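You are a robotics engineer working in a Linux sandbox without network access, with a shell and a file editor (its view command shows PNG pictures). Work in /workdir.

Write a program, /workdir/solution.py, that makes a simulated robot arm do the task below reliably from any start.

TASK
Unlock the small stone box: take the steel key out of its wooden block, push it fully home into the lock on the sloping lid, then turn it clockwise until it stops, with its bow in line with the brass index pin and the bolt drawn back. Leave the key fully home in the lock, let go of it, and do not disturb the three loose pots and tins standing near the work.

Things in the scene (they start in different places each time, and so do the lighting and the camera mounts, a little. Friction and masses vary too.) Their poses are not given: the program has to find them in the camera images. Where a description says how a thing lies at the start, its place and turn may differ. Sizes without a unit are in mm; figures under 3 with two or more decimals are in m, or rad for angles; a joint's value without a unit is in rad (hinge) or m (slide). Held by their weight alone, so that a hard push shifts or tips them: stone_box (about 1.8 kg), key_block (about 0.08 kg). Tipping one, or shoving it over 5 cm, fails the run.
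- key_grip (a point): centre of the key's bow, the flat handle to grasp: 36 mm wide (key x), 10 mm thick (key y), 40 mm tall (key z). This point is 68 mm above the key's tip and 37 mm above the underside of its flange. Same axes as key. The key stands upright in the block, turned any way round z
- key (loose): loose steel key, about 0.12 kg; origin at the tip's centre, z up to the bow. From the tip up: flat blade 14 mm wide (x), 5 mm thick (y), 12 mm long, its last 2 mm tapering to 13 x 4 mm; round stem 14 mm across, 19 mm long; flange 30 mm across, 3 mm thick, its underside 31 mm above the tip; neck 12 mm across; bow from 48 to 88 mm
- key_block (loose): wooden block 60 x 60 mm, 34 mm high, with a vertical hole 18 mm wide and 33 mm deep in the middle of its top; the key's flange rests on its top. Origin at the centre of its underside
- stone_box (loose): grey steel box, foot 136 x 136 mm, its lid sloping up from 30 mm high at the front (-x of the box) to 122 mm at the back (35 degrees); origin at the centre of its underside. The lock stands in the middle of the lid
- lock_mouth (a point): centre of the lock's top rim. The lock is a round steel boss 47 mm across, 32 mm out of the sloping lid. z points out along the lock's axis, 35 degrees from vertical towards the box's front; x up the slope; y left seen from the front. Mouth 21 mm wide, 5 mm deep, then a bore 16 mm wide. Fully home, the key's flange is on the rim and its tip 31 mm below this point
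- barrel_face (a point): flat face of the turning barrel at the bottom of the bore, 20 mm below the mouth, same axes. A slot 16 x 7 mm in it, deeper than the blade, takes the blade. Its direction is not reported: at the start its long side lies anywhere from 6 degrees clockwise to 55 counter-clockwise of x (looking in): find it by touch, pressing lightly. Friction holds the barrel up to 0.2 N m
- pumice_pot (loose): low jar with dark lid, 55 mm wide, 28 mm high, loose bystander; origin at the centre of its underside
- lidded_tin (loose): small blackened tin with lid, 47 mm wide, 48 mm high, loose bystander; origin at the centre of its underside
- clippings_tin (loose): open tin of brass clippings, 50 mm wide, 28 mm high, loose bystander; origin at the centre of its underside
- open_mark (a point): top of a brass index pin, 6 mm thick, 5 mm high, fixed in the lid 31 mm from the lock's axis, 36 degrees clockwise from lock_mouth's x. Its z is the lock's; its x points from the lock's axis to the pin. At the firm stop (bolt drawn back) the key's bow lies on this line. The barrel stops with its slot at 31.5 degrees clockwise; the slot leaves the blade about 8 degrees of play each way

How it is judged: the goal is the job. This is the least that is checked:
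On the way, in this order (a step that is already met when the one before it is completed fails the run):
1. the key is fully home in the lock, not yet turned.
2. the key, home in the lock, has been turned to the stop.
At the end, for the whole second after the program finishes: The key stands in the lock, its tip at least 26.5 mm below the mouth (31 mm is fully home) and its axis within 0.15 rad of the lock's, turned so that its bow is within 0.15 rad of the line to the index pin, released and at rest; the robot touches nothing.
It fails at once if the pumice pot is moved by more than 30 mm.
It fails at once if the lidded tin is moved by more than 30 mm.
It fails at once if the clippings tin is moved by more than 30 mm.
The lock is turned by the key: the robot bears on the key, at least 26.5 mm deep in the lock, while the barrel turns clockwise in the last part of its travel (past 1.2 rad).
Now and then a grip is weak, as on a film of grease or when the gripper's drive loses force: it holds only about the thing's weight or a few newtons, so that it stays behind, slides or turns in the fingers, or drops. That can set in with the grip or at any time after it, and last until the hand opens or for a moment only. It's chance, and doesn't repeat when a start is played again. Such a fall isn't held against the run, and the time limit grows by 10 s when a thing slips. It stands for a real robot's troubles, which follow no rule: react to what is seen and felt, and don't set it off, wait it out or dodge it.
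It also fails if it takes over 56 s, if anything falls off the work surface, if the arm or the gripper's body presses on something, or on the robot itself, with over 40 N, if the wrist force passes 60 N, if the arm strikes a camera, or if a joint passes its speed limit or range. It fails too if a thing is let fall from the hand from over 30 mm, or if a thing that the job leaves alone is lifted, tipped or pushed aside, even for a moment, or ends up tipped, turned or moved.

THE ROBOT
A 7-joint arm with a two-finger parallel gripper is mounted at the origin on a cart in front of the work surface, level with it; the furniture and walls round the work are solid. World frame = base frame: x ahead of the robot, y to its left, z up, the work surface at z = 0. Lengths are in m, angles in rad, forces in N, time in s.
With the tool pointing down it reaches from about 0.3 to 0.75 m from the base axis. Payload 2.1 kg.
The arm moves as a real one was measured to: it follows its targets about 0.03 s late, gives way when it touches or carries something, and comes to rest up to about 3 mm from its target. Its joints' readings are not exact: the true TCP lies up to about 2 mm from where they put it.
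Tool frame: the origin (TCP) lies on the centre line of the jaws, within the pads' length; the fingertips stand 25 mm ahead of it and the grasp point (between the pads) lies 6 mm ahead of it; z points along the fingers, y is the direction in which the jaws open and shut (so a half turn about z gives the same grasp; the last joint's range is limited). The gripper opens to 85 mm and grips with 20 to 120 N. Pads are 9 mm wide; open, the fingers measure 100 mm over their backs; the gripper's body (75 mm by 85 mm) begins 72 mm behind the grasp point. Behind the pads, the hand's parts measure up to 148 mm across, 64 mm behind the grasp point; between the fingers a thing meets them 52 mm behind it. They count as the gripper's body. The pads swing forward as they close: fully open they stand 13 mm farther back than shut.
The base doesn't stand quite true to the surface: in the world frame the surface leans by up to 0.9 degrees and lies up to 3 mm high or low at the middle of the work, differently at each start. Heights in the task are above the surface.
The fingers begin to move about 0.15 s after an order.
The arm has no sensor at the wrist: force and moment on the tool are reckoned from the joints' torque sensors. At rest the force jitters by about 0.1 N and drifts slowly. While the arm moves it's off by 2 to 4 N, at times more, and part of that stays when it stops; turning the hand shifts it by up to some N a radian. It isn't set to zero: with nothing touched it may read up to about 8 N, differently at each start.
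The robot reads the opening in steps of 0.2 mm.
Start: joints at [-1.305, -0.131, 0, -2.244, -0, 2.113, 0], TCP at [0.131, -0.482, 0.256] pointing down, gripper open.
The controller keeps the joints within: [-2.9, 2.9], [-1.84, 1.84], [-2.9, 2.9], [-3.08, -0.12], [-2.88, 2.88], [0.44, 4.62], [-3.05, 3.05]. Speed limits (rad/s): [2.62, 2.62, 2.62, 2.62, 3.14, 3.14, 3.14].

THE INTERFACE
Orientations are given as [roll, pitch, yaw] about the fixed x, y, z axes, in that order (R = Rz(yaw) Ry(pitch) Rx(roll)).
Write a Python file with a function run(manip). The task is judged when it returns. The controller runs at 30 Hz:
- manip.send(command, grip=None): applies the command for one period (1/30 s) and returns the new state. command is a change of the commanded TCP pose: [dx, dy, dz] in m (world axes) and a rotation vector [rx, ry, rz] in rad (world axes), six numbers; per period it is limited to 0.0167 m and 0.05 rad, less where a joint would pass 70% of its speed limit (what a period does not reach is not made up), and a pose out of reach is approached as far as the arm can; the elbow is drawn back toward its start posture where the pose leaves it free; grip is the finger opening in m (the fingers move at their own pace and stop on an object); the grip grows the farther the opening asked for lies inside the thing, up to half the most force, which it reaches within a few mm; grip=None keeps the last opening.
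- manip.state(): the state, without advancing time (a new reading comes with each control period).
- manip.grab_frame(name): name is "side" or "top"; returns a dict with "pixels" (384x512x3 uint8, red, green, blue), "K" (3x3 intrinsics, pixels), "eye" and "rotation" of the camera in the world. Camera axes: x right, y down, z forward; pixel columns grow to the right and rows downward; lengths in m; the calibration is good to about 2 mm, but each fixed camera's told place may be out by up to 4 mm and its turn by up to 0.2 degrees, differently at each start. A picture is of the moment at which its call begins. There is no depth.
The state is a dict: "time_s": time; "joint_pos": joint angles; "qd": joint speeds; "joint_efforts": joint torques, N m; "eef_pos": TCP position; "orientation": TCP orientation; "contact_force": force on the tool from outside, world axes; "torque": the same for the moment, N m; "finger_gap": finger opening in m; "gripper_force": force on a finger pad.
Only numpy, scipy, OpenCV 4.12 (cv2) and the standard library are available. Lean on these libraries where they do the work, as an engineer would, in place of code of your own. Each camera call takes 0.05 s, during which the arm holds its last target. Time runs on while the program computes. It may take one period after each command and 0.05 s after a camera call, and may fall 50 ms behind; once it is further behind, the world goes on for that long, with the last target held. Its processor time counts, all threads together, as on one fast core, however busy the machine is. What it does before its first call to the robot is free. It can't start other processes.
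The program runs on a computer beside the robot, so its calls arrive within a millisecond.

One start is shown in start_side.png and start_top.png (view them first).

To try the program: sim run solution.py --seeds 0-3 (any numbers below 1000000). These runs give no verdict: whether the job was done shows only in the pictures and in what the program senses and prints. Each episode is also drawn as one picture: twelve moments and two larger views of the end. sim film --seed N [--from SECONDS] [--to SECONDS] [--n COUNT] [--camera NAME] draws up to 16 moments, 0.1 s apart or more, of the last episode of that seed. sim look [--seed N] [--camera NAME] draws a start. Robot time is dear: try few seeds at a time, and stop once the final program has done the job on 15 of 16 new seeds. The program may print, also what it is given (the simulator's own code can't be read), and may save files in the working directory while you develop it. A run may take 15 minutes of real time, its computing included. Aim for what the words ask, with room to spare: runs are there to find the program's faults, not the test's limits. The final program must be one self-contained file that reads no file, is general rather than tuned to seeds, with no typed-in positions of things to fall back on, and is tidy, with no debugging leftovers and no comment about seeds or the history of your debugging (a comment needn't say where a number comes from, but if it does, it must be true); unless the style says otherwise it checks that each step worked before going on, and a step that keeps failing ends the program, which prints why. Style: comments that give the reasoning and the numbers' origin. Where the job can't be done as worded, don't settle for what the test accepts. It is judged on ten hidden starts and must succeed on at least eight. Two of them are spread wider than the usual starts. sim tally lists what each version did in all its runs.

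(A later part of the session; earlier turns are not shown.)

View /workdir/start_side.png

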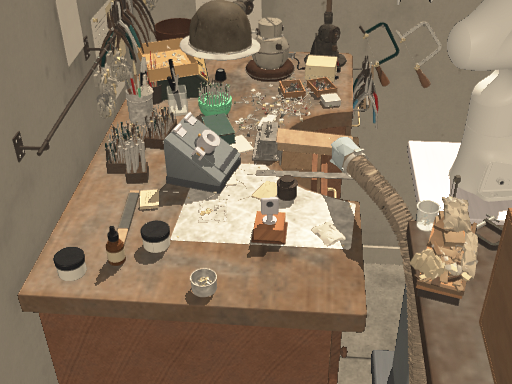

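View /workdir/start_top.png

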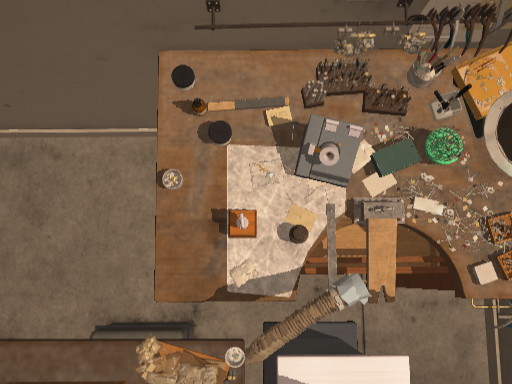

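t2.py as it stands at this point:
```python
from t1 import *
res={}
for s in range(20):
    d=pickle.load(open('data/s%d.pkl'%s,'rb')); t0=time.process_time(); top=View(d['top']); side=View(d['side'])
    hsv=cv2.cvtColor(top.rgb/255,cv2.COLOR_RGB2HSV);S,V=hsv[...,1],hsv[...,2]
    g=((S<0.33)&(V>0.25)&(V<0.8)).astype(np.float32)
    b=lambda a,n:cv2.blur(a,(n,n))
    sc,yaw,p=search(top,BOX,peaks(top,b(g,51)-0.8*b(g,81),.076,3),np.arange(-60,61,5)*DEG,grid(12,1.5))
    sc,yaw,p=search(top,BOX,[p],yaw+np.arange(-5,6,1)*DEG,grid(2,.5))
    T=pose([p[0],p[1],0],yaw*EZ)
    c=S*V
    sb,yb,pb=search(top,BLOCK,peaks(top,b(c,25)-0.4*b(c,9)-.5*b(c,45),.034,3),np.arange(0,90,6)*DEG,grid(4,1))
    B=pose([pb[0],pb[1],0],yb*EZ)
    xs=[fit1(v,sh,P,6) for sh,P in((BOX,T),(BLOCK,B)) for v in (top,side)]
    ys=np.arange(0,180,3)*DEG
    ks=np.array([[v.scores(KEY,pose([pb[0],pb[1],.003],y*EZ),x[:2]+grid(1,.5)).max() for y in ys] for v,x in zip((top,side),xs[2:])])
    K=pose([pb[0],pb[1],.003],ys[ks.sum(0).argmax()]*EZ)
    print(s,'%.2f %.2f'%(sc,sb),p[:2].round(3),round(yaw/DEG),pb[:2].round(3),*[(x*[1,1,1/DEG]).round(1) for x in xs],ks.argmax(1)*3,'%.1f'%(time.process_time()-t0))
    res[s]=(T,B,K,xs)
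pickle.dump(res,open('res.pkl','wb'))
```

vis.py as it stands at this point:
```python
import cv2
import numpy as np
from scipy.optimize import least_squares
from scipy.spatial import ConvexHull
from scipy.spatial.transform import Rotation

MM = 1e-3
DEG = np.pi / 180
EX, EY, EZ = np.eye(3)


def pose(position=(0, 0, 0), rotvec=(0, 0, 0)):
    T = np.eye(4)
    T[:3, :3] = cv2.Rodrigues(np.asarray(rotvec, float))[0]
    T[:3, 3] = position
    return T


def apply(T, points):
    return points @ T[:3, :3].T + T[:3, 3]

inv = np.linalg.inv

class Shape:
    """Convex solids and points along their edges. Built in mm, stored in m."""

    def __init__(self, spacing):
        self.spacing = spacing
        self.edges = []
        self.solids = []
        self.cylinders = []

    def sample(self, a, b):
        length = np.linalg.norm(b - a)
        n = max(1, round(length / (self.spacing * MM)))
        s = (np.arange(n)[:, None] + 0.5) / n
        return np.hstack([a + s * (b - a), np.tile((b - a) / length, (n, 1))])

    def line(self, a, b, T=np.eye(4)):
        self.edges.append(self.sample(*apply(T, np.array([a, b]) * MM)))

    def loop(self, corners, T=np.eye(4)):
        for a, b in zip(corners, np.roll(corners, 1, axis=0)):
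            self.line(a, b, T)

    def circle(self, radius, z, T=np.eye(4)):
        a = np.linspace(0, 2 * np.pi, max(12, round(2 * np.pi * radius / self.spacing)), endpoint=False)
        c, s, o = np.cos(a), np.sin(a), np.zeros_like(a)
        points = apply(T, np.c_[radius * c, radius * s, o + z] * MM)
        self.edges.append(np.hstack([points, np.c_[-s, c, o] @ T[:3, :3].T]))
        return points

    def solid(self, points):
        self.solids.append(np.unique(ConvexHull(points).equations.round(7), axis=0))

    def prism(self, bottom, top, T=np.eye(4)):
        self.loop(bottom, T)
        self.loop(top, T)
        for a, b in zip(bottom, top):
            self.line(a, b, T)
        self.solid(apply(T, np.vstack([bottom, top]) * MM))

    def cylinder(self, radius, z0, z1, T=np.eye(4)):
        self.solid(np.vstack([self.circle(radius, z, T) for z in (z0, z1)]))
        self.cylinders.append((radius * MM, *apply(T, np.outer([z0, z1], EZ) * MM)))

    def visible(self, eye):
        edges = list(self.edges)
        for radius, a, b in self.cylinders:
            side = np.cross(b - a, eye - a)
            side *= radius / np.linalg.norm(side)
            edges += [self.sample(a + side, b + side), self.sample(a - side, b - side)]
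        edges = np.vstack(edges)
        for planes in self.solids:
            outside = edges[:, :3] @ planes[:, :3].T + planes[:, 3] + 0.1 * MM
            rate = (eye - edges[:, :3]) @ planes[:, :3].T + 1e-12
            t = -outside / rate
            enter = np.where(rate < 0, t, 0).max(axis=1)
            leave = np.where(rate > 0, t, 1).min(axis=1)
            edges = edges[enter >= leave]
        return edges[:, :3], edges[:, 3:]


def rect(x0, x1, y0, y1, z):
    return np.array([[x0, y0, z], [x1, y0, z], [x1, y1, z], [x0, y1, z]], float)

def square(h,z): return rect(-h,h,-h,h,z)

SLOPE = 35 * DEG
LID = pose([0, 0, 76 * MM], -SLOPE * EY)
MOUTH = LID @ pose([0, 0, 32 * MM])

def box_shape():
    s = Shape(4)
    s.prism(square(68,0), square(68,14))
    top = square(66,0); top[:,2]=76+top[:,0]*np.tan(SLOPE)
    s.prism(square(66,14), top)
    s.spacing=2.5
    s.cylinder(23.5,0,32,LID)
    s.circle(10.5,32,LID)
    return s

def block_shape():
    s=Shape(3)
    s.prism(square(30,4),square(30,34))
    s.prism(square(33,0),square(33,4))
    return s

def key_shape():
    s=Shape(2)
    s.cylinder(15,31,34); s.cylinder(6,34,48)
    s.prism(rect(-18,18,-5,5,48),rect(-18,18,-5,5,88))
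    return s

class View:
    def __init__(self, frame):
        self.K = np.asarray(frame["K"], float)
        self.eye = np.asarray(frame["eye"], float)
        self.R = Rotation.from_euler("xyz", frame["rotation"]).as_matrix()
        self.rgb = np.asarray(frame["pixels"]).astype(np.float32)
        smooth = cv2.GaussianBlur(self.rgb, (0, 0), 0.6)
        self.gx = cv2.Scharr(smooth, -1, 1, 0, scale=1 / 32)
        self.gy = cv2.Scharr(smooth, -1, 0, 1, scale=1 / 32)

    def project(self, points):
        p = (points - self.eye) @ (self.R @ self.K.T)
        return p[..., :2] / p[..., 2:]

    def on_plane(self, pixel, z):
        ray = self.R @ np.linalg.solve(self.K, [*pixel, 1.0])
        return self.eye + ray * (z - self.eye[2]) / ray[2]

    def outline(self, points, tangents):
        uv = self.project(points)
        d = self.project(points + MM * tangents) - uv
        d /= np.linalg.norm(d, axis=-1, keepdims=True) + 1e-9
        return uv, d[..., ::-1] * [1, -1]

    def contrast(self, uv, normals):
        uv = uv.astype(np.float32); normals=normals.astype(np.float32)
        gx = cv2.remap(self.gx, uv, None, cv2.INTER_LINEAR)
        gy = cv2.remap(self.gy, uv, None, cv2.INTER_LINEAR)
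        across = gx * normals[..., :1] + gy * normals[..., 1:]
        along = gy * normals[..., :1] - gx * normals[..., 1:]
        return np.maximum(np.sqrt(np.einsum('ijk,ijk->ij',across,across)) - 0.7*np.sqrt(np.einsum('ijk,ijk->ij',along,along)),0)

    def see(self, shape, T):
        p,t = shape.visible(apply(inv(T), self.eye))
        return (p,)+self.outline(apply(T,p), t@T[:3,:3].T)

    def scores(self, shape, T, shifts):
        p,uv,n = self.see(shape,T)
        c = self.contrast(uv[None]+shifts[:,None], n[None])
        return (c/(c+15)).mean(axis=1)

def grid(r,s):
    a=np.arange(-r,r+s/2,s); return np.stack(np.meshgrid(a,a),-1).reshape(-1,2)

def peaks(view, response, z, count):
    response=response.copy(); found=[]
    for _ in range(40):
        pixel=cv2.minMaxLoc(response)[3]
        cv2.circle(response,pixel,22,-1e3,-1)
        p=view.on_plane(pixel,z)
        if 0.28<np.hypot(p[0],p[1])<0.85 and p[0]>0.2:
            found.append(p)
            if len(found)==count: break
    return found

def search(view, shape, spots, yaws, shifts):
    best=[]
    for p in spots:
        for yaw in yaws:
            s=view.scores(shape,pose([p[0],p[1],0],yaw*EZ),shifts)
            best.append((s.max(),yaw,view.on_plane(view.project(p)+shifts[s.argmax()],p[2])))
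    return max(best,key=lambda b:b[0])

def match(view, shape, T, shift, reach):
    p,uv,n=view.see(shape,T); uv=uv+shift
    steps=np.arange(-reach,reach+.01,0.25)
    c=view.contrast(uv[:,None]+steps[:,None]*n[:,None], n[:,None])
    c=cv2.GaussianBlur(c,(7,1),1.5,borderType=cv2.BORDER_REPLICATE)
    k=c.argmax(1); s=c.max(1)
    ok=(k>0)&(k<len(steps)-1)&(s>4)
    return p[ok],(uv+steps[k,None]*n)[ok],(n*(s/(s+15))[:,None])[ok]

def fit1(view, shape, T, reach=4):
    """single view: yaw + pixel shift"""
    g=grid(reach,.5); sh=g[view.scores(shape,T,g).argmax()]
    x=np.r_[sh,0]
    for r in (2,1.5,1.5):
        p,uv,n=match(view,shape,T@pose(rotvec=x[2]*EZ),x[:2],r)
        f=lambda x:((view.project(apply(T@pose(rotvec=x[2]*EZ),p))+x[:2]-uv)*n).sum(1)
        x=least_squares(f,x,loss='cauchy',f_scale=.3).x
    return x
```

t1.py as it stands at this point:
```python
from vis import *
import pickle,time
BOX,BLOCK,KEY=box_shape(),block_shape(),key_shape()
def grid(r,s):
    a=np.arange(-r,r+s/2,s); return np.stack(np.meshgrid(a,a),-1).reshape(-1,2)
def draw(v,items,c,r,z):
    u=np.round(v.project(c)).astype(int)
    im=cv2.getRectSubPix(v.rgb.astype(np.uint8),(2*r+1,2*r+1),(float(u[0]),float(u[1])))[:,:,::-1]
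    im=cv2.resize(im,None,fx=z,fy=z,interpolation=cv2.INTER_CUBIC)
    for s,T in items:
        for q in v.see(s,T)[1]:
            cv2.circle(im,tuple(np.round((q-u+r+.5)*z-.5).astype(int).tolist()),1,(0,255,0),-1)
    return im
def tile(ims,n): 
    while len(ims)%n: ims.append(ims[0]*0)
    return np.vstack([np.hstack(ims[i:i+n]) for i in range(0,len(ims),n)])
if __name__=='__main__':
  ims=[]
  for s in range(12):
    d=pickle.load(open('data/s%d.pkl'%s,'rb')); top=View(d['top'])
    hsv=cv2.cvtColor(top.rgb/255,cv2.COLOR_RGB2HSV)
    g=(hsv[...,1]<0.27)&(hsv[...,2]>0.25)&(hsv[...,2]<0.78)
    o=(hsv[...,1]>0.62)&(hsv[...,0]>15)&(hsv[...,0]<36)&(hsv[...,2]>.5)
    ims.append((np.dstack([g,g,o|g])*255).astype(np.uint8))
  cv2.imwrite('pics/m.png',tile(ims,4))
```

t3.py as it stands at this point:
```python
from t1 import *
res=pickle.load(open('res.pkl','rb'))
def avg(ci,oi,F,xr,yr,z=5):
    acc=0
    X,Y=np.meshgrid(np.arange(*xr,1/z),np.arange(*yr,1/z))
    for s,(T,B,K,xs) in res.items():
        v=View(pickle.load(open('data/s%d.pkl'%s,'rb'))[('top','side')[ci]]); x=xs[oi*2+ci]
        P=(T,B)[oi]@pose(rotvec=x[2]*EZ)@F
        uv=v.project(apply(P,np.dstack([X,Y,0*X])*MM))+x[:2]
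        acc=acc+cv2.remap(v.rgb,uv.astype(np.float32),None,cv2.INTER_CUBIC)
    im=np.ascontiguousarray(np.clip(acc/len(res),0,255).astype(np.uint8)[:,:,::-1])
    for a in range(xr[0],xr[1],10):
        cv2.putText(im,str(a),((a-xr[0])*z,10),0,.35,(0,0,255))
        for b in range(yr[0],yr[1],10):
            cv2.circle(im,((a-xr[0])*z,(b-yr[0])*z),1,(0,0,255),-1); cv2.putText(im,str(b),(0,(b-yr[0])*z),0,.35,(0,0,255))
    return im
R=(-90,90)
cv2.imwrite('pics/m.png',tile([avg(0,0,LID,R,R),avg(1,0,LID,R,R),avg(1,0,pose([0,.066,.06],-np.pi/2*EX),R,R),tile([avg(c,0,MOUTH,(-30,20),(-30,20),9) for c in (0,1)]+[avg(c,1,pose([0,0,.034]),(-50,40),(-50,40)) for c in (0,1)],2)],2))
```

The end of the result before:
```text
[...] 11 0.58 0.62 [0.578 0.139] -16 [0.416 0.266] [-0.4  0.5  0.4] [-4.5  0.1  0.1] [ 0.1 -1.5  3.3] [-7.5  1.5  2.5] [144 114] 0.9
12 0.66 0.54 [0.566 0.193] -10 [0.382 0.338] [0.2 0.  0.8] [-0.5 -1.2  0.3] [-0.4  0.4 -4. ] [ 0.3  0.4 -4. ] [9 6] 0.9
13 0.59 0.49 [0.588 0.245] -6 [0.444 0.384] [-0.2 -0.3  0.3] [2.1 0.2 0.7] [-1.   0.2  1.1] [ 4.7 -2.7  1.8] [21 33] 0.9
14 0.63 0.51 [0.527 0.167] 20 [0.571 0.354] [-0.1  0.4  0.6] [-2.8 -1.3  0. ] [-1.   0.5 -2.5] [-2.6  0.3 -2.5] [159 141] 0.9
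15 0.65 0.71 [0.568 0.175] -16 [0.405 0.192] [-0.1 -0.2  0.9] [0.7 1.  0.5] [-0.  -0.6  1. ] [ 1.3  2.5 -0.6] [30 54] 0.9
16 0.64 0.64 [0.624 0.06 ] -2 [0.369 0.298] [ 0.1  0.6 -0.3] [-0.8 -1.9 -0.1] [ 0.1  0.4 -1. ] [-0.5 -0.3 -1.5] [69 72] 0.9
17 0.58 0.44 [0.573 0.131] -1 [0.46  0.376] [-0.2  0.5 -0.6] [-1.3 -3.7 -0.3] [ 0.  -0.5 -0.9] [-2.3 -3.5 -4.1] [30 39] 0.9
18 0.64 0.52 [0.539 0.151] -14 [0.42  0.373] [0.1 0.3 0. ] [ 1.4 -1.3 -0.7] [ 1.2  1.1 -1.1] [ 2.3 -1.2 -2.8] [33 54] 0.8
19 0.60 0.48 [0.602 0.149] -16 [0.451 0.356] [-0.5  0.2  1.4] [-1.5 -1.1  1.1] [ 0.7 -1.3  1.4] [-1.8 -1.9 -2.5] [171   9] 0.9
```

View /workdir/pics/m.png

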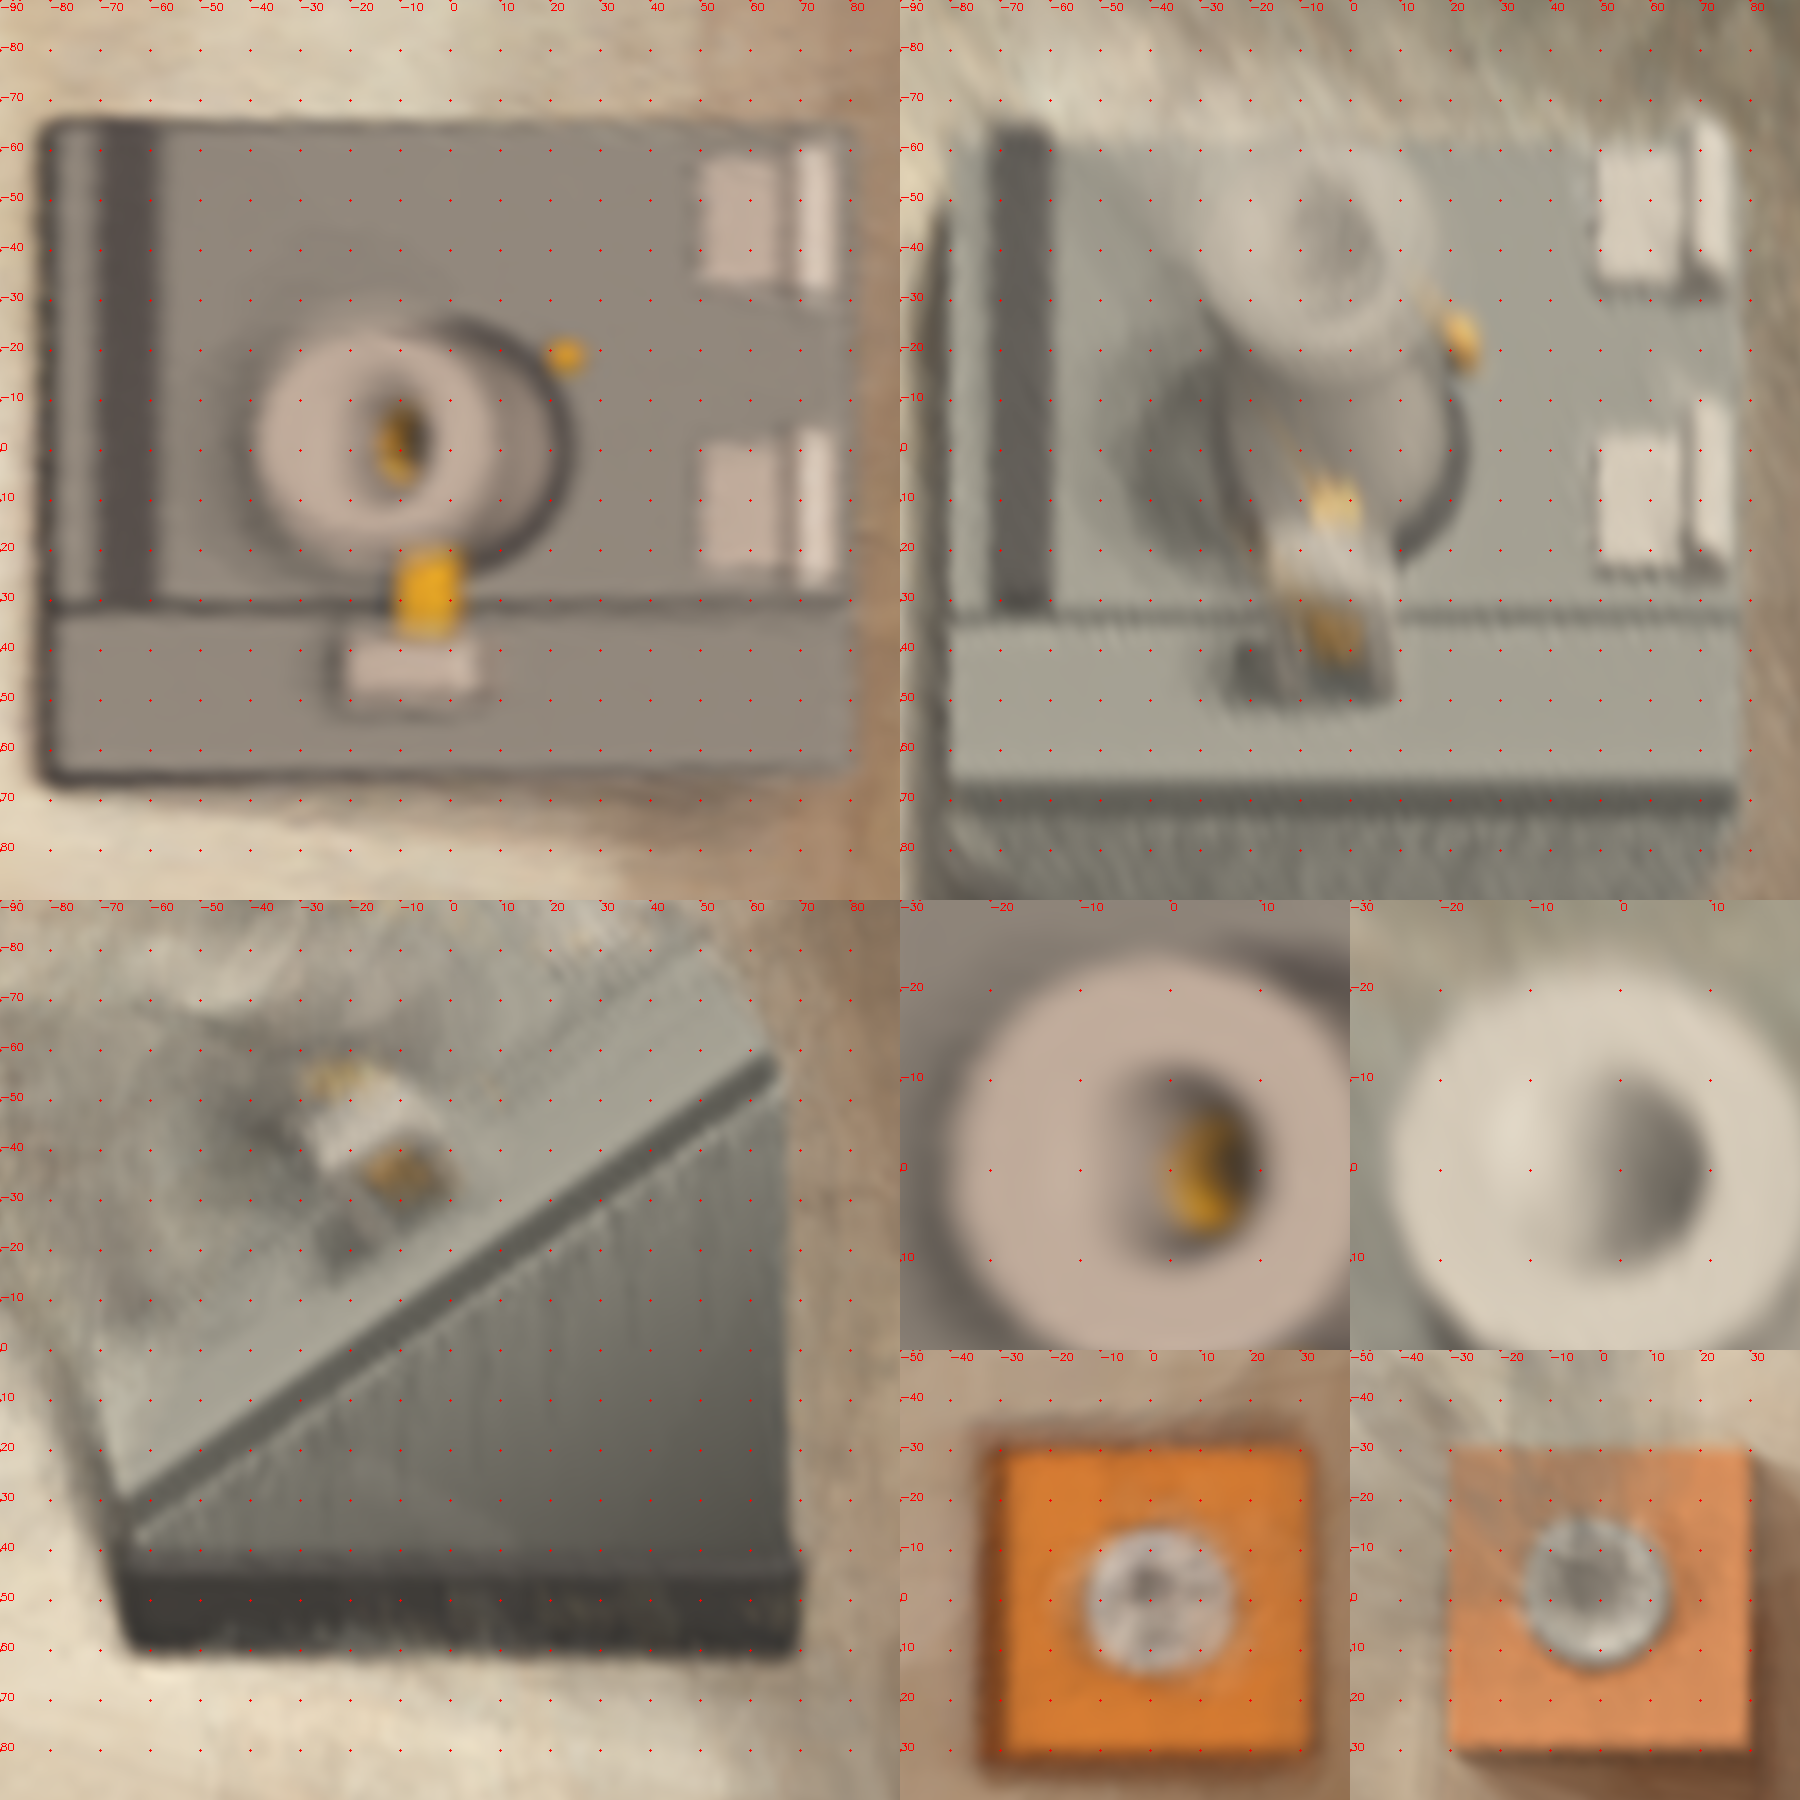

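```bash
cd /workdir; cat > t4.py <<'E'
from t1 import *
cv2.setNumThreads(1)
res=pickle.load(open('res.pkl','rb'))
D=dict(fh=15,bx=65,by=64,l0=-80,l1=80,ly=65,lt=5,s0=-70,s1=-59,sy=32,h0=50,h1=66,ha=-58,hb=-32,hc=-2,hd=24,ring=26,zc=76,ph=33,pz=4)
def box(fh,bx,by,l0,l1,ly,lt,s0,s1,sy,h0,h1,ha,hb,hc,hd,ring,zc,**k):
    LID=pose([0,0,zc*MM],-SLOPE*EY)
    s=Shape(6)
    s.prism(square(68,0),square(68,fh))
    top=rect(-bx,bx,-by,by,0); top[:,2]=69+top[:,0]*np.tan(SLOPE)
    bot=rect(-bx,bx,-by,by,fh)
    s.solid(np.vstack([bot,top])*MM)
    for a,b in zip(bot,top): s.line(a,b)
    s.loop(rect(l0,l1,-ly,ly,0),LID)
    s.spacing=3
    for x in (s0,s1): s.line([x,-62,0],[x,30,0],LID)
    for a,b in((ha,hb),(hc,hd)): s.loop(rect(h0,h1,a,b,1),LID)
    s.spacing=2
    s.solid(np.vstack([s.circle(23.5,32,LID),s.circle(ring,0,LID)]))
    s.circle(10.5,32,LID)
    s.solid(apply(LID,np.vstack([rect(-13,13,24,50,z) for z in(0,16)])*MM))
    return s
def block(ph,pz,**k):
    s=Shape(2)
    s.loop(square(30,34)); s.solid(np.vstack([square(30,0),square(30,34)])*MM)
    s.spacing=5
    for a,b in zip(square(30,pz),square(30,34)): s.line(a,b)
    s.loop(square(ph,0))
    return s
obs=[[],[]]
for s,(T,B,K,xs) in res.items():
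    d=pickle.load(open('data/s%d.pkl'%s,'rb'))
    for c in('top','side'):
        v=View(d[c]); obs[0].append([v,T,None]); obs[1].append([v,B,None])
for it in range(3):
  for o,mk,keys in ((obs[0],box,[k for k in D if k not in('ph','pz','lt','sy')]),(obs[1],block,['ph'])):
    sh=mk(**D)
    for e in o:
        x=fit1(e[0],sh,e[1],7); e[1]=e[1]@pose(rotvec=x[2]*EZ); e[2]=x[:2]
    yw=np.array([np.arctan2(e[1][1,0],e[1][0,0]) for e in o]).reshape(-1,2)/DEG
    print('yaw diff',np.diff(yw).mean(),np.diff(yw).std())
    for k in keys:
        ds=np.array([-1.5,-.5,0,.5,1.5]);sc=[]
        for dd in ds:
            sh=mk(**{**D,k:D[k]+dd}); sc.append(np.mean([v.scores(sh,T,x[None])[0] for v,T,x in o]))
        D[k]+=float(ds[np.argmax(sc)])
  print(D)
a=np.array([[e[2] for e in o] for o in obs]).reshape(2,-1,2,2)
print(np.hstack([a[0].reshape(-1,4),a[1].reshape(-1,4)]).round(1))
E
export OMP_NUM_THREADS=1; time python3 t4.py
```

```text
yaw diff -0.46642496871892797 0.943249343069862
yaw diff -0.06271717144852552 0.5151257806927938
{'fh': 16.5, 'bx': 66.5, 'by': 65.5, 'l0': -78.5, 'l1': 79.5, 'ly': 64.5, 'lt': 5, 's0': -71.5, 's1': -58.5, 'sy': 32, 'h0': 51.5, 'h1': 65.5, 'ha': -57.5, 'hb': -33.5, 'hc': -0.5, 'hd': 23.5, 'ring': 26.0, 'zc': 75.5, 'ph': 34.5, 'pz': 4}
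yaw diff -0.18054908706946335 0.7224628587791694
yaw diff 0.01258109873617248 0.4643922518697143
{'fh': 17.0, 'bx': 68.0, 'by': 65.5, 'l0': -78.0, 'l1': 79.5, 'ly': 64.5, 'lt': 5, 's0': -71.5, 's1': -58.5, 'sy': 32, 'h0': 51.5, 'h1': 65.0, 'ha': -57.0, 'hb': -34.0, 'hc': -0.5, 'hd': 23.0, 'ring': 26.0, 'zc': 75.5, 'ph': 35.0, 'pz': 4}
yaw diff 0.031954048865704146 0.7070959756298802
yaw diff -0.04041330878410797 0.4141681187088076
{'fh': 17.0, 'bx': 68.0, 'by': 65.5, 'l0': -78.0, 'l1': 79.5, 'ly': 64.5, 'lt': 5, 's0': -71.5, 's1': -58.5, 'sy': 32, 'h0': 51.5, 'h1': 65.0, 'ha': -57.5, 'hb': -34.0, 'hc': -0.5, 'hd': 23.0, 'ring': 26.0, 'zc': 75.5, 'ph': 35.0, 'pz': 4}
[[ 0.7  0.1  2.1  1.7  1.  -0.7  1.8  1. ]
 [ 0.5 -0.4 -0.8 -2.  -1.4  0.5 -0.3 -0.8]
 [ 0.   0.6 -0.3  3.3  0.1 -0.5 -1.9  3.1]
 [ 0.2  0.2  0.4 -1.2 -1.  -0.1  0.4  1.9]
 [-0.7 -0.  -2.9  0.2 -1.3 -0.2 -2.8 -0.2]
 [ 0.1  0.3 -0.4  0.4  0.2 -0.9 -1.3  0.2]
 [ 0.4 -0.3  0.3 -0.3 -0.9  0.4  0.7  1.1]
 [ 0.7 -0.1  0.8 -1.1 -0.3  0.2  0.9 -0.6]
 [ 0.6 -0.6 -0.1 -3.2  0.  -0.9 -0.7 -3. ]
 [ 0.2 -1.  -0.5  3.5  0.1 -1.2 -0.4  4.6]
 [ 0.4  0.5  0.3  1.4  1.2  1.   1.6 -0.6]
 [-0.4  0.4 -5.6  0.  -1.3 -1.1 -7.7  1.5]
 [ 0.1 -0.1 -0.4 -1.1  0.   0.5  0.4  0. ]
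 [-0.6 -0.1  2.4  0.3  1.7  1.5  4.9 -2.8]
 [ 0.   0.3 -1.9 -1.3 -1.3 -0.1 -2.8  0.1]
 [-0.3 -0.2  1.1  1.5 -1.  -0.3  1.1  2.3]
 [ 0.3  0.4 -0.7 -1.9 -0.4  1.  -0.4 -0.4]
 [ 0.3  0.2 -0.4 -3.4 -0.1 -1.6 -2.5 -4.2]
 [ 0.   0.2  1.2 -1.1  1.4  1.   2.1 -1.7]
 [-0.4  0.1 -1.2 -0.7  1.1 -0.5 -1.9 -2.2]]

real	0m16.719s
user	0m14.796s
sys	0m1.008s
```

```bash
cd /workdir; python3 - <<'E'
t=open('vis.py').read()
a=t.index('def box_shape'); b=t.index('class View')
t=t[:a]+'''def box_shape():
    s=Shape(6)
    s.prism(square(68,0),square(68,16))
    top=square(65.5,0); top[:,2]=69+top[:,0]*np.tan(SLOPE)
    bot=square(65.5,16)
    s.solid(np.vstack([bot,top])*MM)
    for a,b in zip(bot,top): s.line(a,b)
    s.loop(rect(-79,79,-64.5,64.5,0),LID)
    s.spacing=3
    for x in (-71,-59): s.line([x,-62,0],[x,30,0],LID)
    for a,b in((-57.5,-33.5),(-.5,23.5)): s.loop(rect(51,65.5,a,b,1),LID)
    s.spacing=2
    s.solid(np.vstack([s.circle(23.5,32,LID),s.circle(26,0,LID)]))
    s.circle(10.5,32,LID)
    s.solid(apply(LID,np.vstack([rect(-13,13,24,50,z) for z in(0,16)])*MM))
    return s

def block_shape():
    s=Shape(2)
    s.loop(square(30,34)); s.solid(np.vstack([square(30,0),square(30,34)])*MM)
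    s.spacing=5
    for a,b in zip(square(30,4),square(30,34)): s.line(a,b)
    s.loop(square(34.5,0))
    return s

def key_shape():
    s=Shape(2)
    s.solid(np.vstack([s.circle(15,z) for z in (32,33)]))
    s.spacing=1.5
    s.loop(rect(-17.5,17.5,-4.3,4.3,87))
    s.solid(np.vstack([rect(-17.5,17.5,-4.3,4.3,z) for z in (49,87)])*MM)
    s.spacing=3
    for a,b in zip(*[rect(-17.5,17.5,-4.3,4.3,z) for z in (50,85)]): s.line(a,b)
    return s

'''+t[b:]
t+='''
BOX,BLOCK,KEY=box_shape(),block_shape(),key_shape()
def survey(top,side):
    hsv=cv2.cvtColor(top.rgb/255,cv2.COLOR_RGB2HSV);S,V=hsv[...,1],hsv[...,2]
    g=((S<0.33)&(V>0.25)&(V<0.8)).astype(np.float32)
    b=lambda a,n:cv2.blur(a,(n,n))
    sc,yaw,p=search(top,BOX,peaks(top,b(g,51)-0.8*b(g,81),.076,3),np.arange(-60,61,5)*DEG,grid(12,1.5))
    sc,yaw,p=search(top,BOX,[p],yaw+np.arange(-5,6,1)*DEG,grid(2,.5))
    T=pose([p[0],p[1],0],yaw*EZ)
    c=S*V
    sb,yb,pb=search(top,BLOCK,peaks(top,b(c,25)-0.4*b(c,9)-.5*b(c,45),.034,3),np.arange(0,90,6)*DEG,grid(4,1))
    B=pose([pb[0],pb[1],0],yb*EZ)
    xs=[fit1(v,sh,P,9) for sh,P in((BOX,T),(BLOCK,B)) for v in (top,side)]
    ys=np.arange(0,180,3)*DEG
    ks=np.array([[v.scores(KEY,pose([pb[0],pb[1],.003],y*EZ),x[:2]+grid(1,.5)).max() for y in ys] for v,x in zip((top,side),xs[2:])])
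    K=pose([pb[0],pb[1],.003],ys[ks.sum(0).argmax()]*EZ)
    print('%.2f %.2f'%(sc,sb),p[:2].round(3),round(yaw/DEG),pb[:2].round(3),*[(x*[1,1,1/DEG]).round(1) for x in xs],ks.argmax(1)*3,ks.sum(0).argmax()*3,ks.max(1).round(2))
    return T,B,K,xs
'''
open('vis.py','w').write(t)
E
cat > t2.py <<'E'
from t1 import *
res={};ims=[]
for s in range(20):
    d=pickle.load(open('data/s%d.pkl'%s,'rb')); top=View(d['top']); side=View(d['side'])
    T,B,K,xs=res[s]=survey(top,side)
    for v,x in zip((top,side),xs[2:]):
        v.K=v.K.copy(); v.K[:2,2]+=x[:2]
        ims.append(draw(v,[(KEY,K)],K[:3,3]+[0,0,.055],21,5))
cv2.imwrite('pics/m.png',tile(ims,8))
pickle.dump(res,open('res.pkl','wb'))
E
python3 t2.py
```

View /workdir/pics/m.png

```text
0.56 0.68 [0.641 0.056] 13 [0.488 0.23 ] [0.1 0.1 0.2] [ 1.8  2.  -0.6] [-0.3  0.3 -1.7] [ 2.9  1.8 -0.7] [78 78] 78 [0.65 0.59]
0.58 0.63 [0.611 0.035] 24 [0.554 0.289] [-0.  -0.4 -0.4] [-1.  -1.6 -0.9] [-0.3 -0.5  2.4] [-1.4 -1.6  3. ] [162 165] 165 [0.61 0.55]
0.63 0.67 [0.62 0.15] -9 [0.491 0.267] [0.  0.1 1.2] [-0.9  3.3  1.4] [ 0.1 -0.5  1.3] [-1.8  3.2  0.6] [63 72] 66 [0.65 0.59]
0.58 0.67 [0.632 0.087] 8 [0.443 0.254] [0.2 0.7 0.3] [ 0.7 -1.2 -2. ] [ 0.1 -0.   0.4] [0.5 1.2 0.6] [159 171] 159 [0.61 0.59]
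0.65 0.66 [0.619 0.18 ] -14 [0.398 0.283] [ 0.3 -0.   0.2] [-2.7 -0.3  0.3] [-0.2 -0.2 -1.9] [-2.7 -0.9 -2. ] [168   3] 168 [0.65 0.56]
0.65 0.72 [0.608 0.132] -6 [0.474 0.159] [0.1 0.4 0.4] [-0.4  0.5  0.8] [0.1 0.  0.7] [-0.2  0.3  1.3] [108 105] 105 [0.68 0.64]
0.60 0.64 [0.545 0.129] 0 [0.533 0.273] [-0.1  0.3 -0.2] [ 0.8  0.1 -1.6] [ 0.1  0.4 -0.1] [ 0.9  0.3 -0.2] [33 36] 36 [0.59 0.63]
0.61 0.59 [0.609 0.142] -8 [0.45  0.318] [ 0.2 -0.1  0.2] [ 0.7 -0.7  0.6] [-0.3  0.2  1.1] [ 1.  -0.5  1. ] [153 171] 153 [0.62 0.61]
0.66 0.61 [0.611 0.089] 16 [0.443 0.345] [0.  0.4 0.6] [ 0.8 -2.7 -0.1] [ 0.1  0.1 -1. ] [ 0.5 -2.9 -1. ] [168 171] 168 [0.67 0.55]
0.61 0.59 [0.632 0.042] 16 [0.586 0.387] [0.2 0.  0.1] [0.6 3.7 0.3] [ 0.1 -0.2 -2.6] [ 0.9  4.8 -2.3] [135 132] 135 [0.7  0.55]
0.59 0.60 [0.605 0.114] -11 [0.402 0.347] [-0.1  0.   0.1] [-0.3  1.8  0.5] [ 0.2  0.  -0.3] [ 0.3  0.2 -0. ] [18 15] 18 [0.62 0.51]
0.57 0.62 [0.58 0.14] -16 [0.418 0.269] [ 0.1  0.9 -0.2] [-5.  -0.2  0.4] [-0.2 -0.1 -2.3] [-6.4  0.9 -3. ] [138 138] 138 [0.69 0.61]
0.62 0.60 [0.568 0.193] -10 [0.38  0.337] [0.1 0.4 0.8] [ 0.2 -1.   0.6] [ 0.  -0.5  2.1] [-0.9  0.   2.1] [  9 165] 9 [0.66 0.56]
0.60 0.54 [0.588 0.246] -5 [0.44  0.379] [-0.1 -0.1 -0.8] [ 2.4  0.  -0.7] [-0.3 -0.5  1.2] [ 2.  -1.1  2. ] [24 27] 24 [0.63 0.52]
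0.63 0.56 [0.526 0.167] 21 [0.571 0.356] [ 0.1 -0.2 -0.1] [-2.4 -1.2 -2.2] [-0.3 -0.1 -2. ] [-2.6 -0.7 -2.4] [156 156] 156 [0.7  0.58]
0.64 0.70 [0.569 0.175] -15 [0.405 0.192] [-0.3  0.3 -0.3] [ 1.6  1.6 -0.3] [-0.6 -0.3  1. ] [1.2 2.3 0.4] [36 39] 36 [0.58 0.61]
0.67 0.65 [0.624 0.059] -2 [0.369 0.298] [-0.2  0.4  0. ] [-0.8 -1.6 -0.4] [-0.4  0.9 -1.9] [-0.4 -0.4 -2. ] [66 72] 72 [0.58 0.55]
0.57 0.52 [0.573 0.13 ] -2 [0.465 0.376] [-0.2  0.3  0.5] [-0.5 -3.   0.1] [-0.1  0.4  2.3] [ 0.1 -4.   2.3] [30 36] 30 [0.61 0.5 ]
0.59 0.62 [0.538 0.151] -14 [0.418 0.37 ] [-0.  -0.3 -0. ] [ 0.6 -1.   0.4] [ 0.4  0.  -2.2] [ 0.8 -0.8 -2.8] [48 51] 48 [0.56 0.55]
0.59 0.58 [0.602 0.15 ] -15 [0.451 0.354] [0.1 0.1 0.5] [-1.1 -0.9  0.6] [ 0.1 -0.5 -2.6] [-2.  -1.3 -2.6] [171  12] 171 [0.64 0.55]
```

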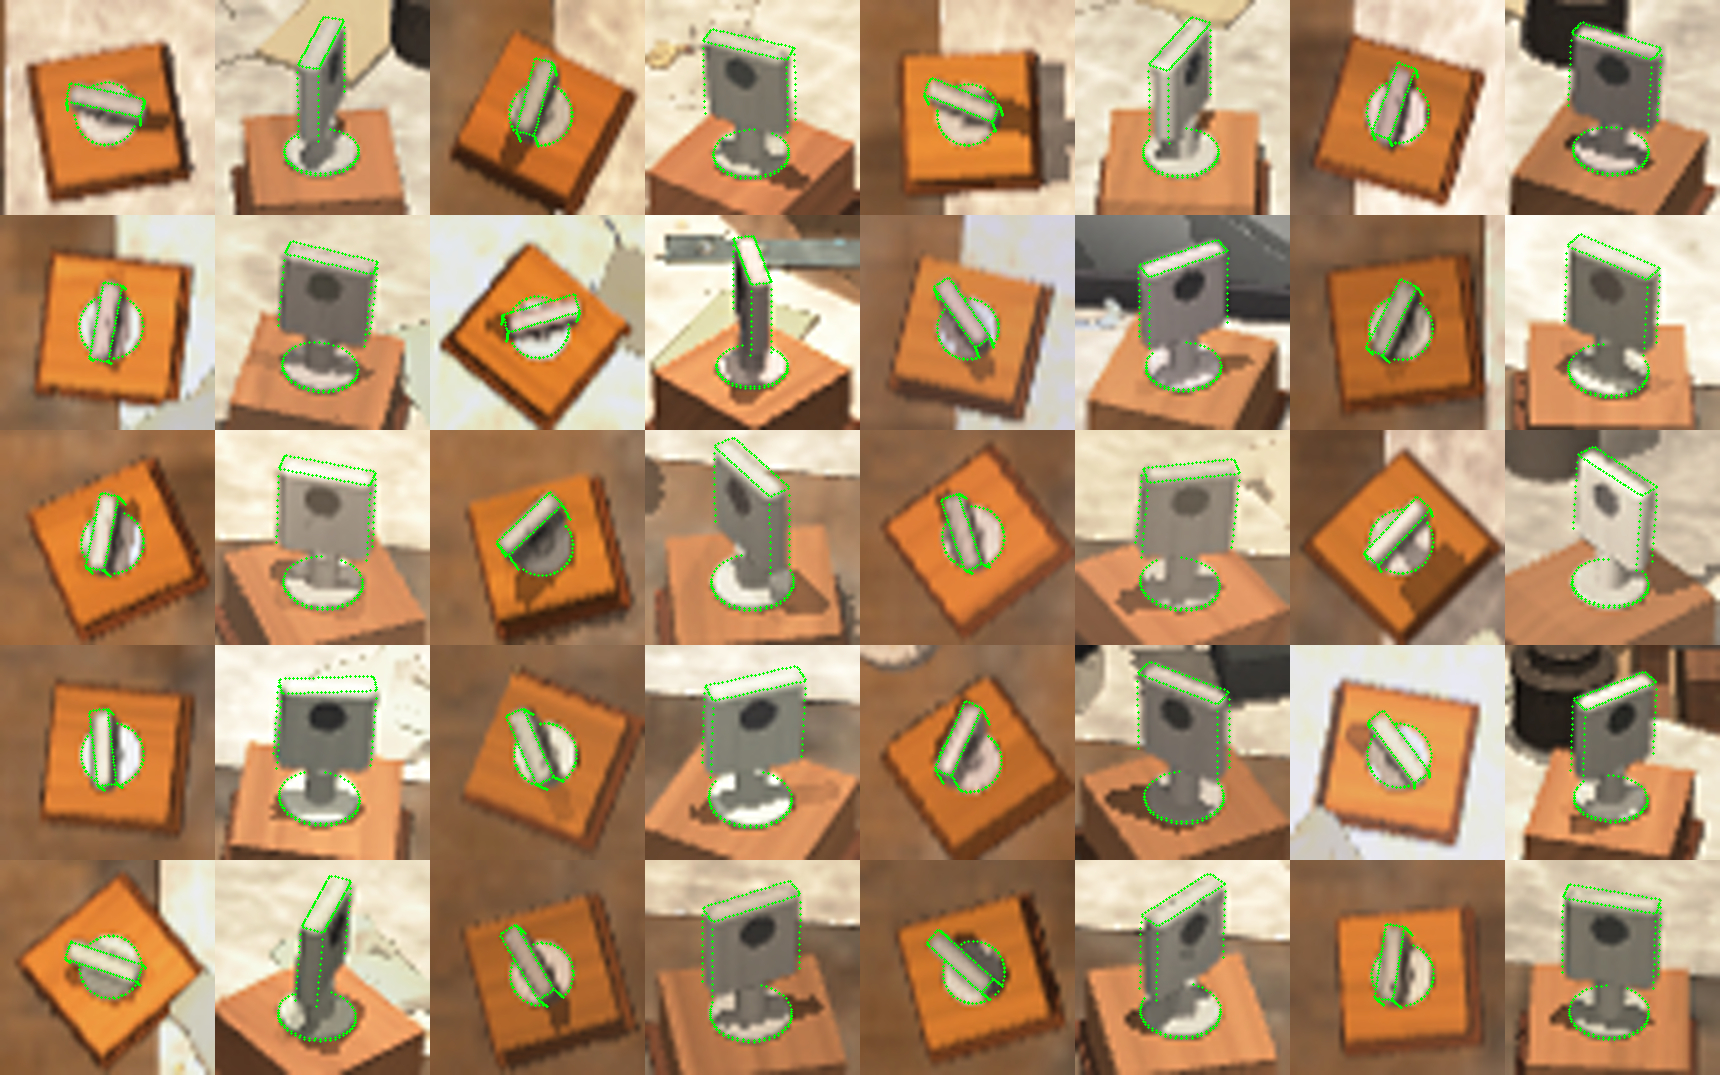

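```bash
cd /workdir; cat > arm.py <<'E'

def rotvec(R): return Rotation.from_matrix(R[:3,:3]).as_rotvec()
FLIP=pose(rotvec=np.pi*EX)
class Arm:
    def __init__(s,m):
        s.m=m; s.state=m.state(); s.target=s.tool; s.log=[]; s.shots=[]; s.tag=''
    @property
    def tool(s): return pose(s.state['eef_pos'],Rotation.from_euler('xyz',s.state['orientation']).as_rotvec())
    def step(s,T=None,grip=None):
        T=s.target if T is None else T
        s.state=s.m.send(np.r_[T[:3,3]-s.target[:3,3],rotvec(T@inv(s.target))],grip); s.target=T.copy()
        s.log.append((s.tag,s.target,s.state))
    def wait(s,t,grip=None):
        for _ in range(round(t*30)): s.step(grip=grip)
    def move(s,T,v=.35,w=1.1,grip=None,stop=None):
        A=s.target; d=T[:3,3]-A[:3,3]; r=rotvec(T@inv(A))
        n=int(max(np.linalg.norm(d)/v*1.57,np.linalg.norm(r)/w*1.57,2*np.sqrt(np.linalg.norm(d)),.1)*30)+1
        for i in range(1,n+1):
            u=.5-.5*np.cos(np.pi*i/n); P=pose(rotvec=u*r)@A; P[:3,3]=A[:3,3]+u*d; s.step(P,grip)
            if stop and stop(): return
    def shot(s,tag):
        s.wait(.3); s.shots.append((tag,s.state,s.m.grab_frame('top'),s.m.grab_frame('side')))
        print(tag,round(s.state['time_s'],1),((s.tool-s.target)[:3,3]*1e3).round(1),(rotvec(s.tool@inv(s.target))/DEG).round(2),s.state['contact_force'].round(1),s.state['finger_gap'],s.state['gripper_force'],s.state['joint_pos'].round(2))
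E
cat > e1.py <<'E'
import pickle
def run(m):
    a=Arm(m); a.shot('start'); T,B,K,xs=survey(View(a.shots[0][2]),View(a.shots[0][3]))
    sh=np.array([-(xs[1][0]+xs[3][0])/2*.002/2,(xs[1][1]+xs[3][1])/2*.002*.35,0]); T[:3,3]+=sh;K[:3,3]+=sh
    if K[0,0]+.5*K[1,0]<0: K=K@pose(rotvec=np.pi*EZ)
    H=pose([0,0,.076])@FLIP
    try:
        a.move(pose([.40,-.15,.32],-.3*EZ)@FLIP,grip=0)
        a.move(pose([0,0,.1])@K@H); a.shot('closed')
        a.wait(.8,.04); a.shot('open')
        a.move(K@H,.15); a.shot('down'); a.tag='close'
        a.wait(.8,0); a.shot('grip'); a.tag='lift'
        a.move(pose([0,0,.06])@K@H,.1); a.shot('lift')
        a.move(pose([0,0,.15])@K@H)
        M=T@MOUTH
        for sp in (60,0,-60,0):
            a.move(M@pose([0,0,.025],sp*DEG*EZ)@H); a.shot('hover%d'%sp)
        a.move(M@pose([0,.017,.012])@H); a.shot('pre'); a.tag='press'
        f0=a.state['contact_force']
        for i in range(100):
            a.step(pose(-.0003*M[:3,2])@a.target)
            if (a.state['contact_force']-f0)@M[:3,2]>12: break
        a.shot('pressed')
        for i in range(30): a.step(pose(.0003*M[:3,2])@a.target)
        a.shot('off'); a.tag='spin'
        for sg in (1,-1):
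            for i in range(40): a.step(a.target@pose(rotvec=sg*.015*EZ))
            a.wait(.3)
    finally:
        pickle.dump((a.log,a.shots,T,K),open('data/e1_%d.pkl'%(K[0,3]*1e4),'wb'))
E
cat vis.py arm.py e1.py > x.py; sim run x.py --seeds 0-1; ls data pics
```

```text
seed 0: ran (29.44 s, 0.97 s of it while the program computed)
  peaks (forces smoothed over 0.04 s; joint_speed as a share of its limit): {'wrist_N': 3.46, 'joint_speed': 0.74}
  printed:
    start 0.3 [ 0.  0. -0.] [0. 0. 0.] [ 2.7  3.7 -6. ] 0.085312 0.0 [-1.3  -0.13  0.   -2.25 -0.    2.11  0.  ]
    0.56 0.68 [0.641 0.056] 13 [0.488 0.23 ] [0.1 0.1 0.1] [ 1.7  2.  -0.6] [-0.3  0.3 -1.8] [ 2.9  1.8 -0.7] [78 78] 78 [0.65 0.59]
    closed 6.0 [-0.6 -1.8 -0.3] [-0.03  0.08 -0.03] [-3.3 -9.1 -6.9] 0.0 0.0 [ 0.13  0.07  0.31 -2.22 -0.03  2.29 -0.9 ]
    open 7.2 [-0.3 -1.9 -0.5] [-0.16  0.04 -0.01] [-3.2 -8.5 -7.2] 0.039928000000000005 0.0 [ 0.24  0.07  0.21 -2.22 -0.02  2.29 -0.9 ]
    down 8.7 [-0.1 -1.6 -0.2] [0.01 0.1  0.15] [-4.3 -9.  -5.4] 0.039928000000000005 0.0 [ 0.32  0.26  0.12 -2.27 -0.05  2.52 -0.89]
    grip 9.9 [-0.2 -1.7 -0.2] [-0.09  0.06  0.  ] [-4.4 -9.5 -5. ] 0.008184 59.449768051727006 [ 0.36  0.26  0.08 -2.27 -0.04  2.52 -0.89]
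    lift 11.3 [-0.  -1.8 -0.1] [-0.06 -0.12 -0.  ] [-4.  -8.2 -7.8] 0.008184 59.38211104570655 [ 0.39  0.14  0.05 -2.25 -0.01  2.39 -0.91]
    hover60 13.2 [-3.8  9.8  2.6] [-0.34  1.7   0.52] [ -1.9  -8.4 -10.2] 0.008184 59.39526243480941 [ 0.47 -0.04 -0.29 -2.58  0.74  3.11 -1.84]
    hover0 15.1 [-5.   9.5  2.6] [0.95 0.88 1.25] [ -4.8  -1.4 -11.6] 0.008184 59.41282526418945 [ 0.37 -0.04 -0.17 -2.55  0.98  3.09 -1.02]
    hover-60 17.0 [-4.9 10.   2.7] [ 1.21 -0.78  1.14] [-1.1  4.6 -8.2] 0.008184 59.418458959044074 [ 0.32 -0.03 -0.1  -2.53  1.2   3.11 -0.17]
    hover0 18.9 [-3.3 10.1  1.9] [1.05 0.87 0.99] [ -4.5  -1.8 -10.5] 0.008184 59.46655948391708 [ 0.3  -0.03 -0.1  -2.55  1.    3.09 -1.03]
    pre 19.6 [-3.2  9.2  2.8] [1.06 0.86 1.07] [ -4.1  -0.1 -10.4] 0.008184 59.397676836233586 [ 0.31  0.01 -0.06 -2.52  1.08  3.12 -1.07]
    pressed 23.4 [-4.8 10.2  2.3] [1.16 1.02 1.23] [ -4.6  -0.4 -10.7] 0.008184 59.39638234438462 [ 0.18  0.12  0.09 -2.42  1.31  3.14 -1.28]
    off 24.8 [-3.5  9.8  2.1] [1.01 0.85 1.16] [ -4.5  -0.9 -11.2] 0.008184 59.37107621173709 [ 0.16  0.09  0.1  -2.45  1.25  3.14 -1.23]
seed 1: ran (30.98 s, 1.02 s of it while the program computed)
  peaks (forces smoothed over 0.04 s; joint_speed as a share of its limit): {'wrist_N': 7.66, 'joint_speed': 0.7}
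  printed:
    start 0.3 [-0. -0.  0.] [-0. -0. -0.] [ 0.  -4.7 -1.6] 0.085312 0.0 [-1.3  -0.13 -0.   -2.25 -0.    2.11 -0.  ]
    0.58 0.63 [0.611 0.035] 24 [0.554 0.289] [-0.  -0.4 -0.4] [-1.  -1.6 -0.9] [-0.3 -0.5  2.4] [-1.4 -1.6  3. ] [162 165] 162 [0.61 0.55]
    closed 5.9 [ 0.5 -1.2 -0.7] [-0.05 -0.19 -0.02] [ 1.4 -0.  -0.9] 0.0 0.0 [ 0.12  0.34  0.39 -1.88 -0.16  2.19  0.89]
    open 7.1 [ 0.  -1.4 -0.4] [-0.15 -0.07 -0.03] [ 1.3  0.6 -1. ] 0.039928000000000005 0.0 [ 0.24  0.32  0.25 -1.88 -0.1   2.19  0.86]
    down 8.6 [ 0.  -1.3 -0.2] [-0.11 -0.05 -0.01] [ 2.4  0.6 -0.5] 0.039928000000000005 0.0 [ 0.35  0.47  0.13 -1.93 -0.09  2.39  0.85]
    grip 9.8 [-0.  -1.3 -0. ] [-0.12 -0.05 -0.01] [2.4 0.5 0.2] 0.008184 60.57060183585236 [ 0.4   0.47  0.08 -1.93 -0.06  2.39  0.83]
    lift 11.1 [ 0.1 -1.4 -0.5] [-0.08 -0.19 -0.02] [ 3.7  0.2 -3.4] 0.008184 60.49867907510816 [ 0.43  0.37  0.05 -1.91 -0.03  2.28  0.81]
    hover60 14.8 [-1.   7.7  1.2] [ 0.56  1.13 -2.82] [-6.   4.3 -3.7] 0.008184 60.38381041197681 [ 0.79 -0.13 -0.72 -2.6   0.95  3.01 -2.27]
    hover0 16.7 [-1.1  7.7  1.1] [ 1.17  1.81 -2.25] [-2.4  1.7 -0.7] 0.008184 60.36207877072229 [ 0.47 -0.1  -0.41 -2.58  1.02  2.95 -1.28]
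    hover-60 18.6 [-1.   7.7  1.2] [ 2.01  1.41 -1.77] [-0.2 -3.7 -1. ] 0.008184 60.37823338579983 [ 0.29 -0.1  -0.23 -2.57  1.1   2.92 -0.32]
    hover0 20.5 [-0.2  8.3  1.5] [ 1.4   1.83 -2.22] [-1.8  1.4 -2.1] 0.008184 60.45011271457497 [ 0.26 -0.09 -0.2  -2.57  1.06  2.92 -1.31]
    pre 21.2 [-0.1  6.8  0.8] [ 1.2   1.85 -2.34] [-0.8  0.6 -1.9] 0.008184 60.35337618545782 [ 0.27 -0.06 -0.16 -2.56  1.15  2.96 -1.36]
    pressed 24.9 [-1.   7.9  4.1] [ 1.4   1.65 -2.21] [-6.   2.1  6.8] 0.008184 61.36256952197073 [ 0.17  0.04 -0.04 -2.49  1.32  2.97 -1.5 ]
    off 26.3 [0.5 7.7 0.6] [ 1.19  1.74 -2.24] [-0.4  2.7 -1.5] 0.008184 60.47497485591521 [ 0.15  0.02 -0.02 -2.5   1.29  2.97 -1.47]
seed 0 drawn, picture: /workdir/pics/film_22_0.png
seed 1 drawn, picture: /workdir/pics/film_22_1.png
2 run
data:
e1_4852.pkl
e1_5550.pkl
s0.pkl
s1.pkl
s10.pkl
s11.pkl
s12.pkl
s13.pkl
s14.pkl
s15.pkl
s16.pkl
s17.pkl
s18.pkl
s19.pkl
s2.pkl
s3.pkl
s4.pkl
s5.pkl
s6.pkl
s7.pkl
s8.pkl
s9.pkl

pics:
all_side.png
all_top.png
film_22_0.png
film_22_1.png
look_1.png
m.png
z.png
z2.png
```

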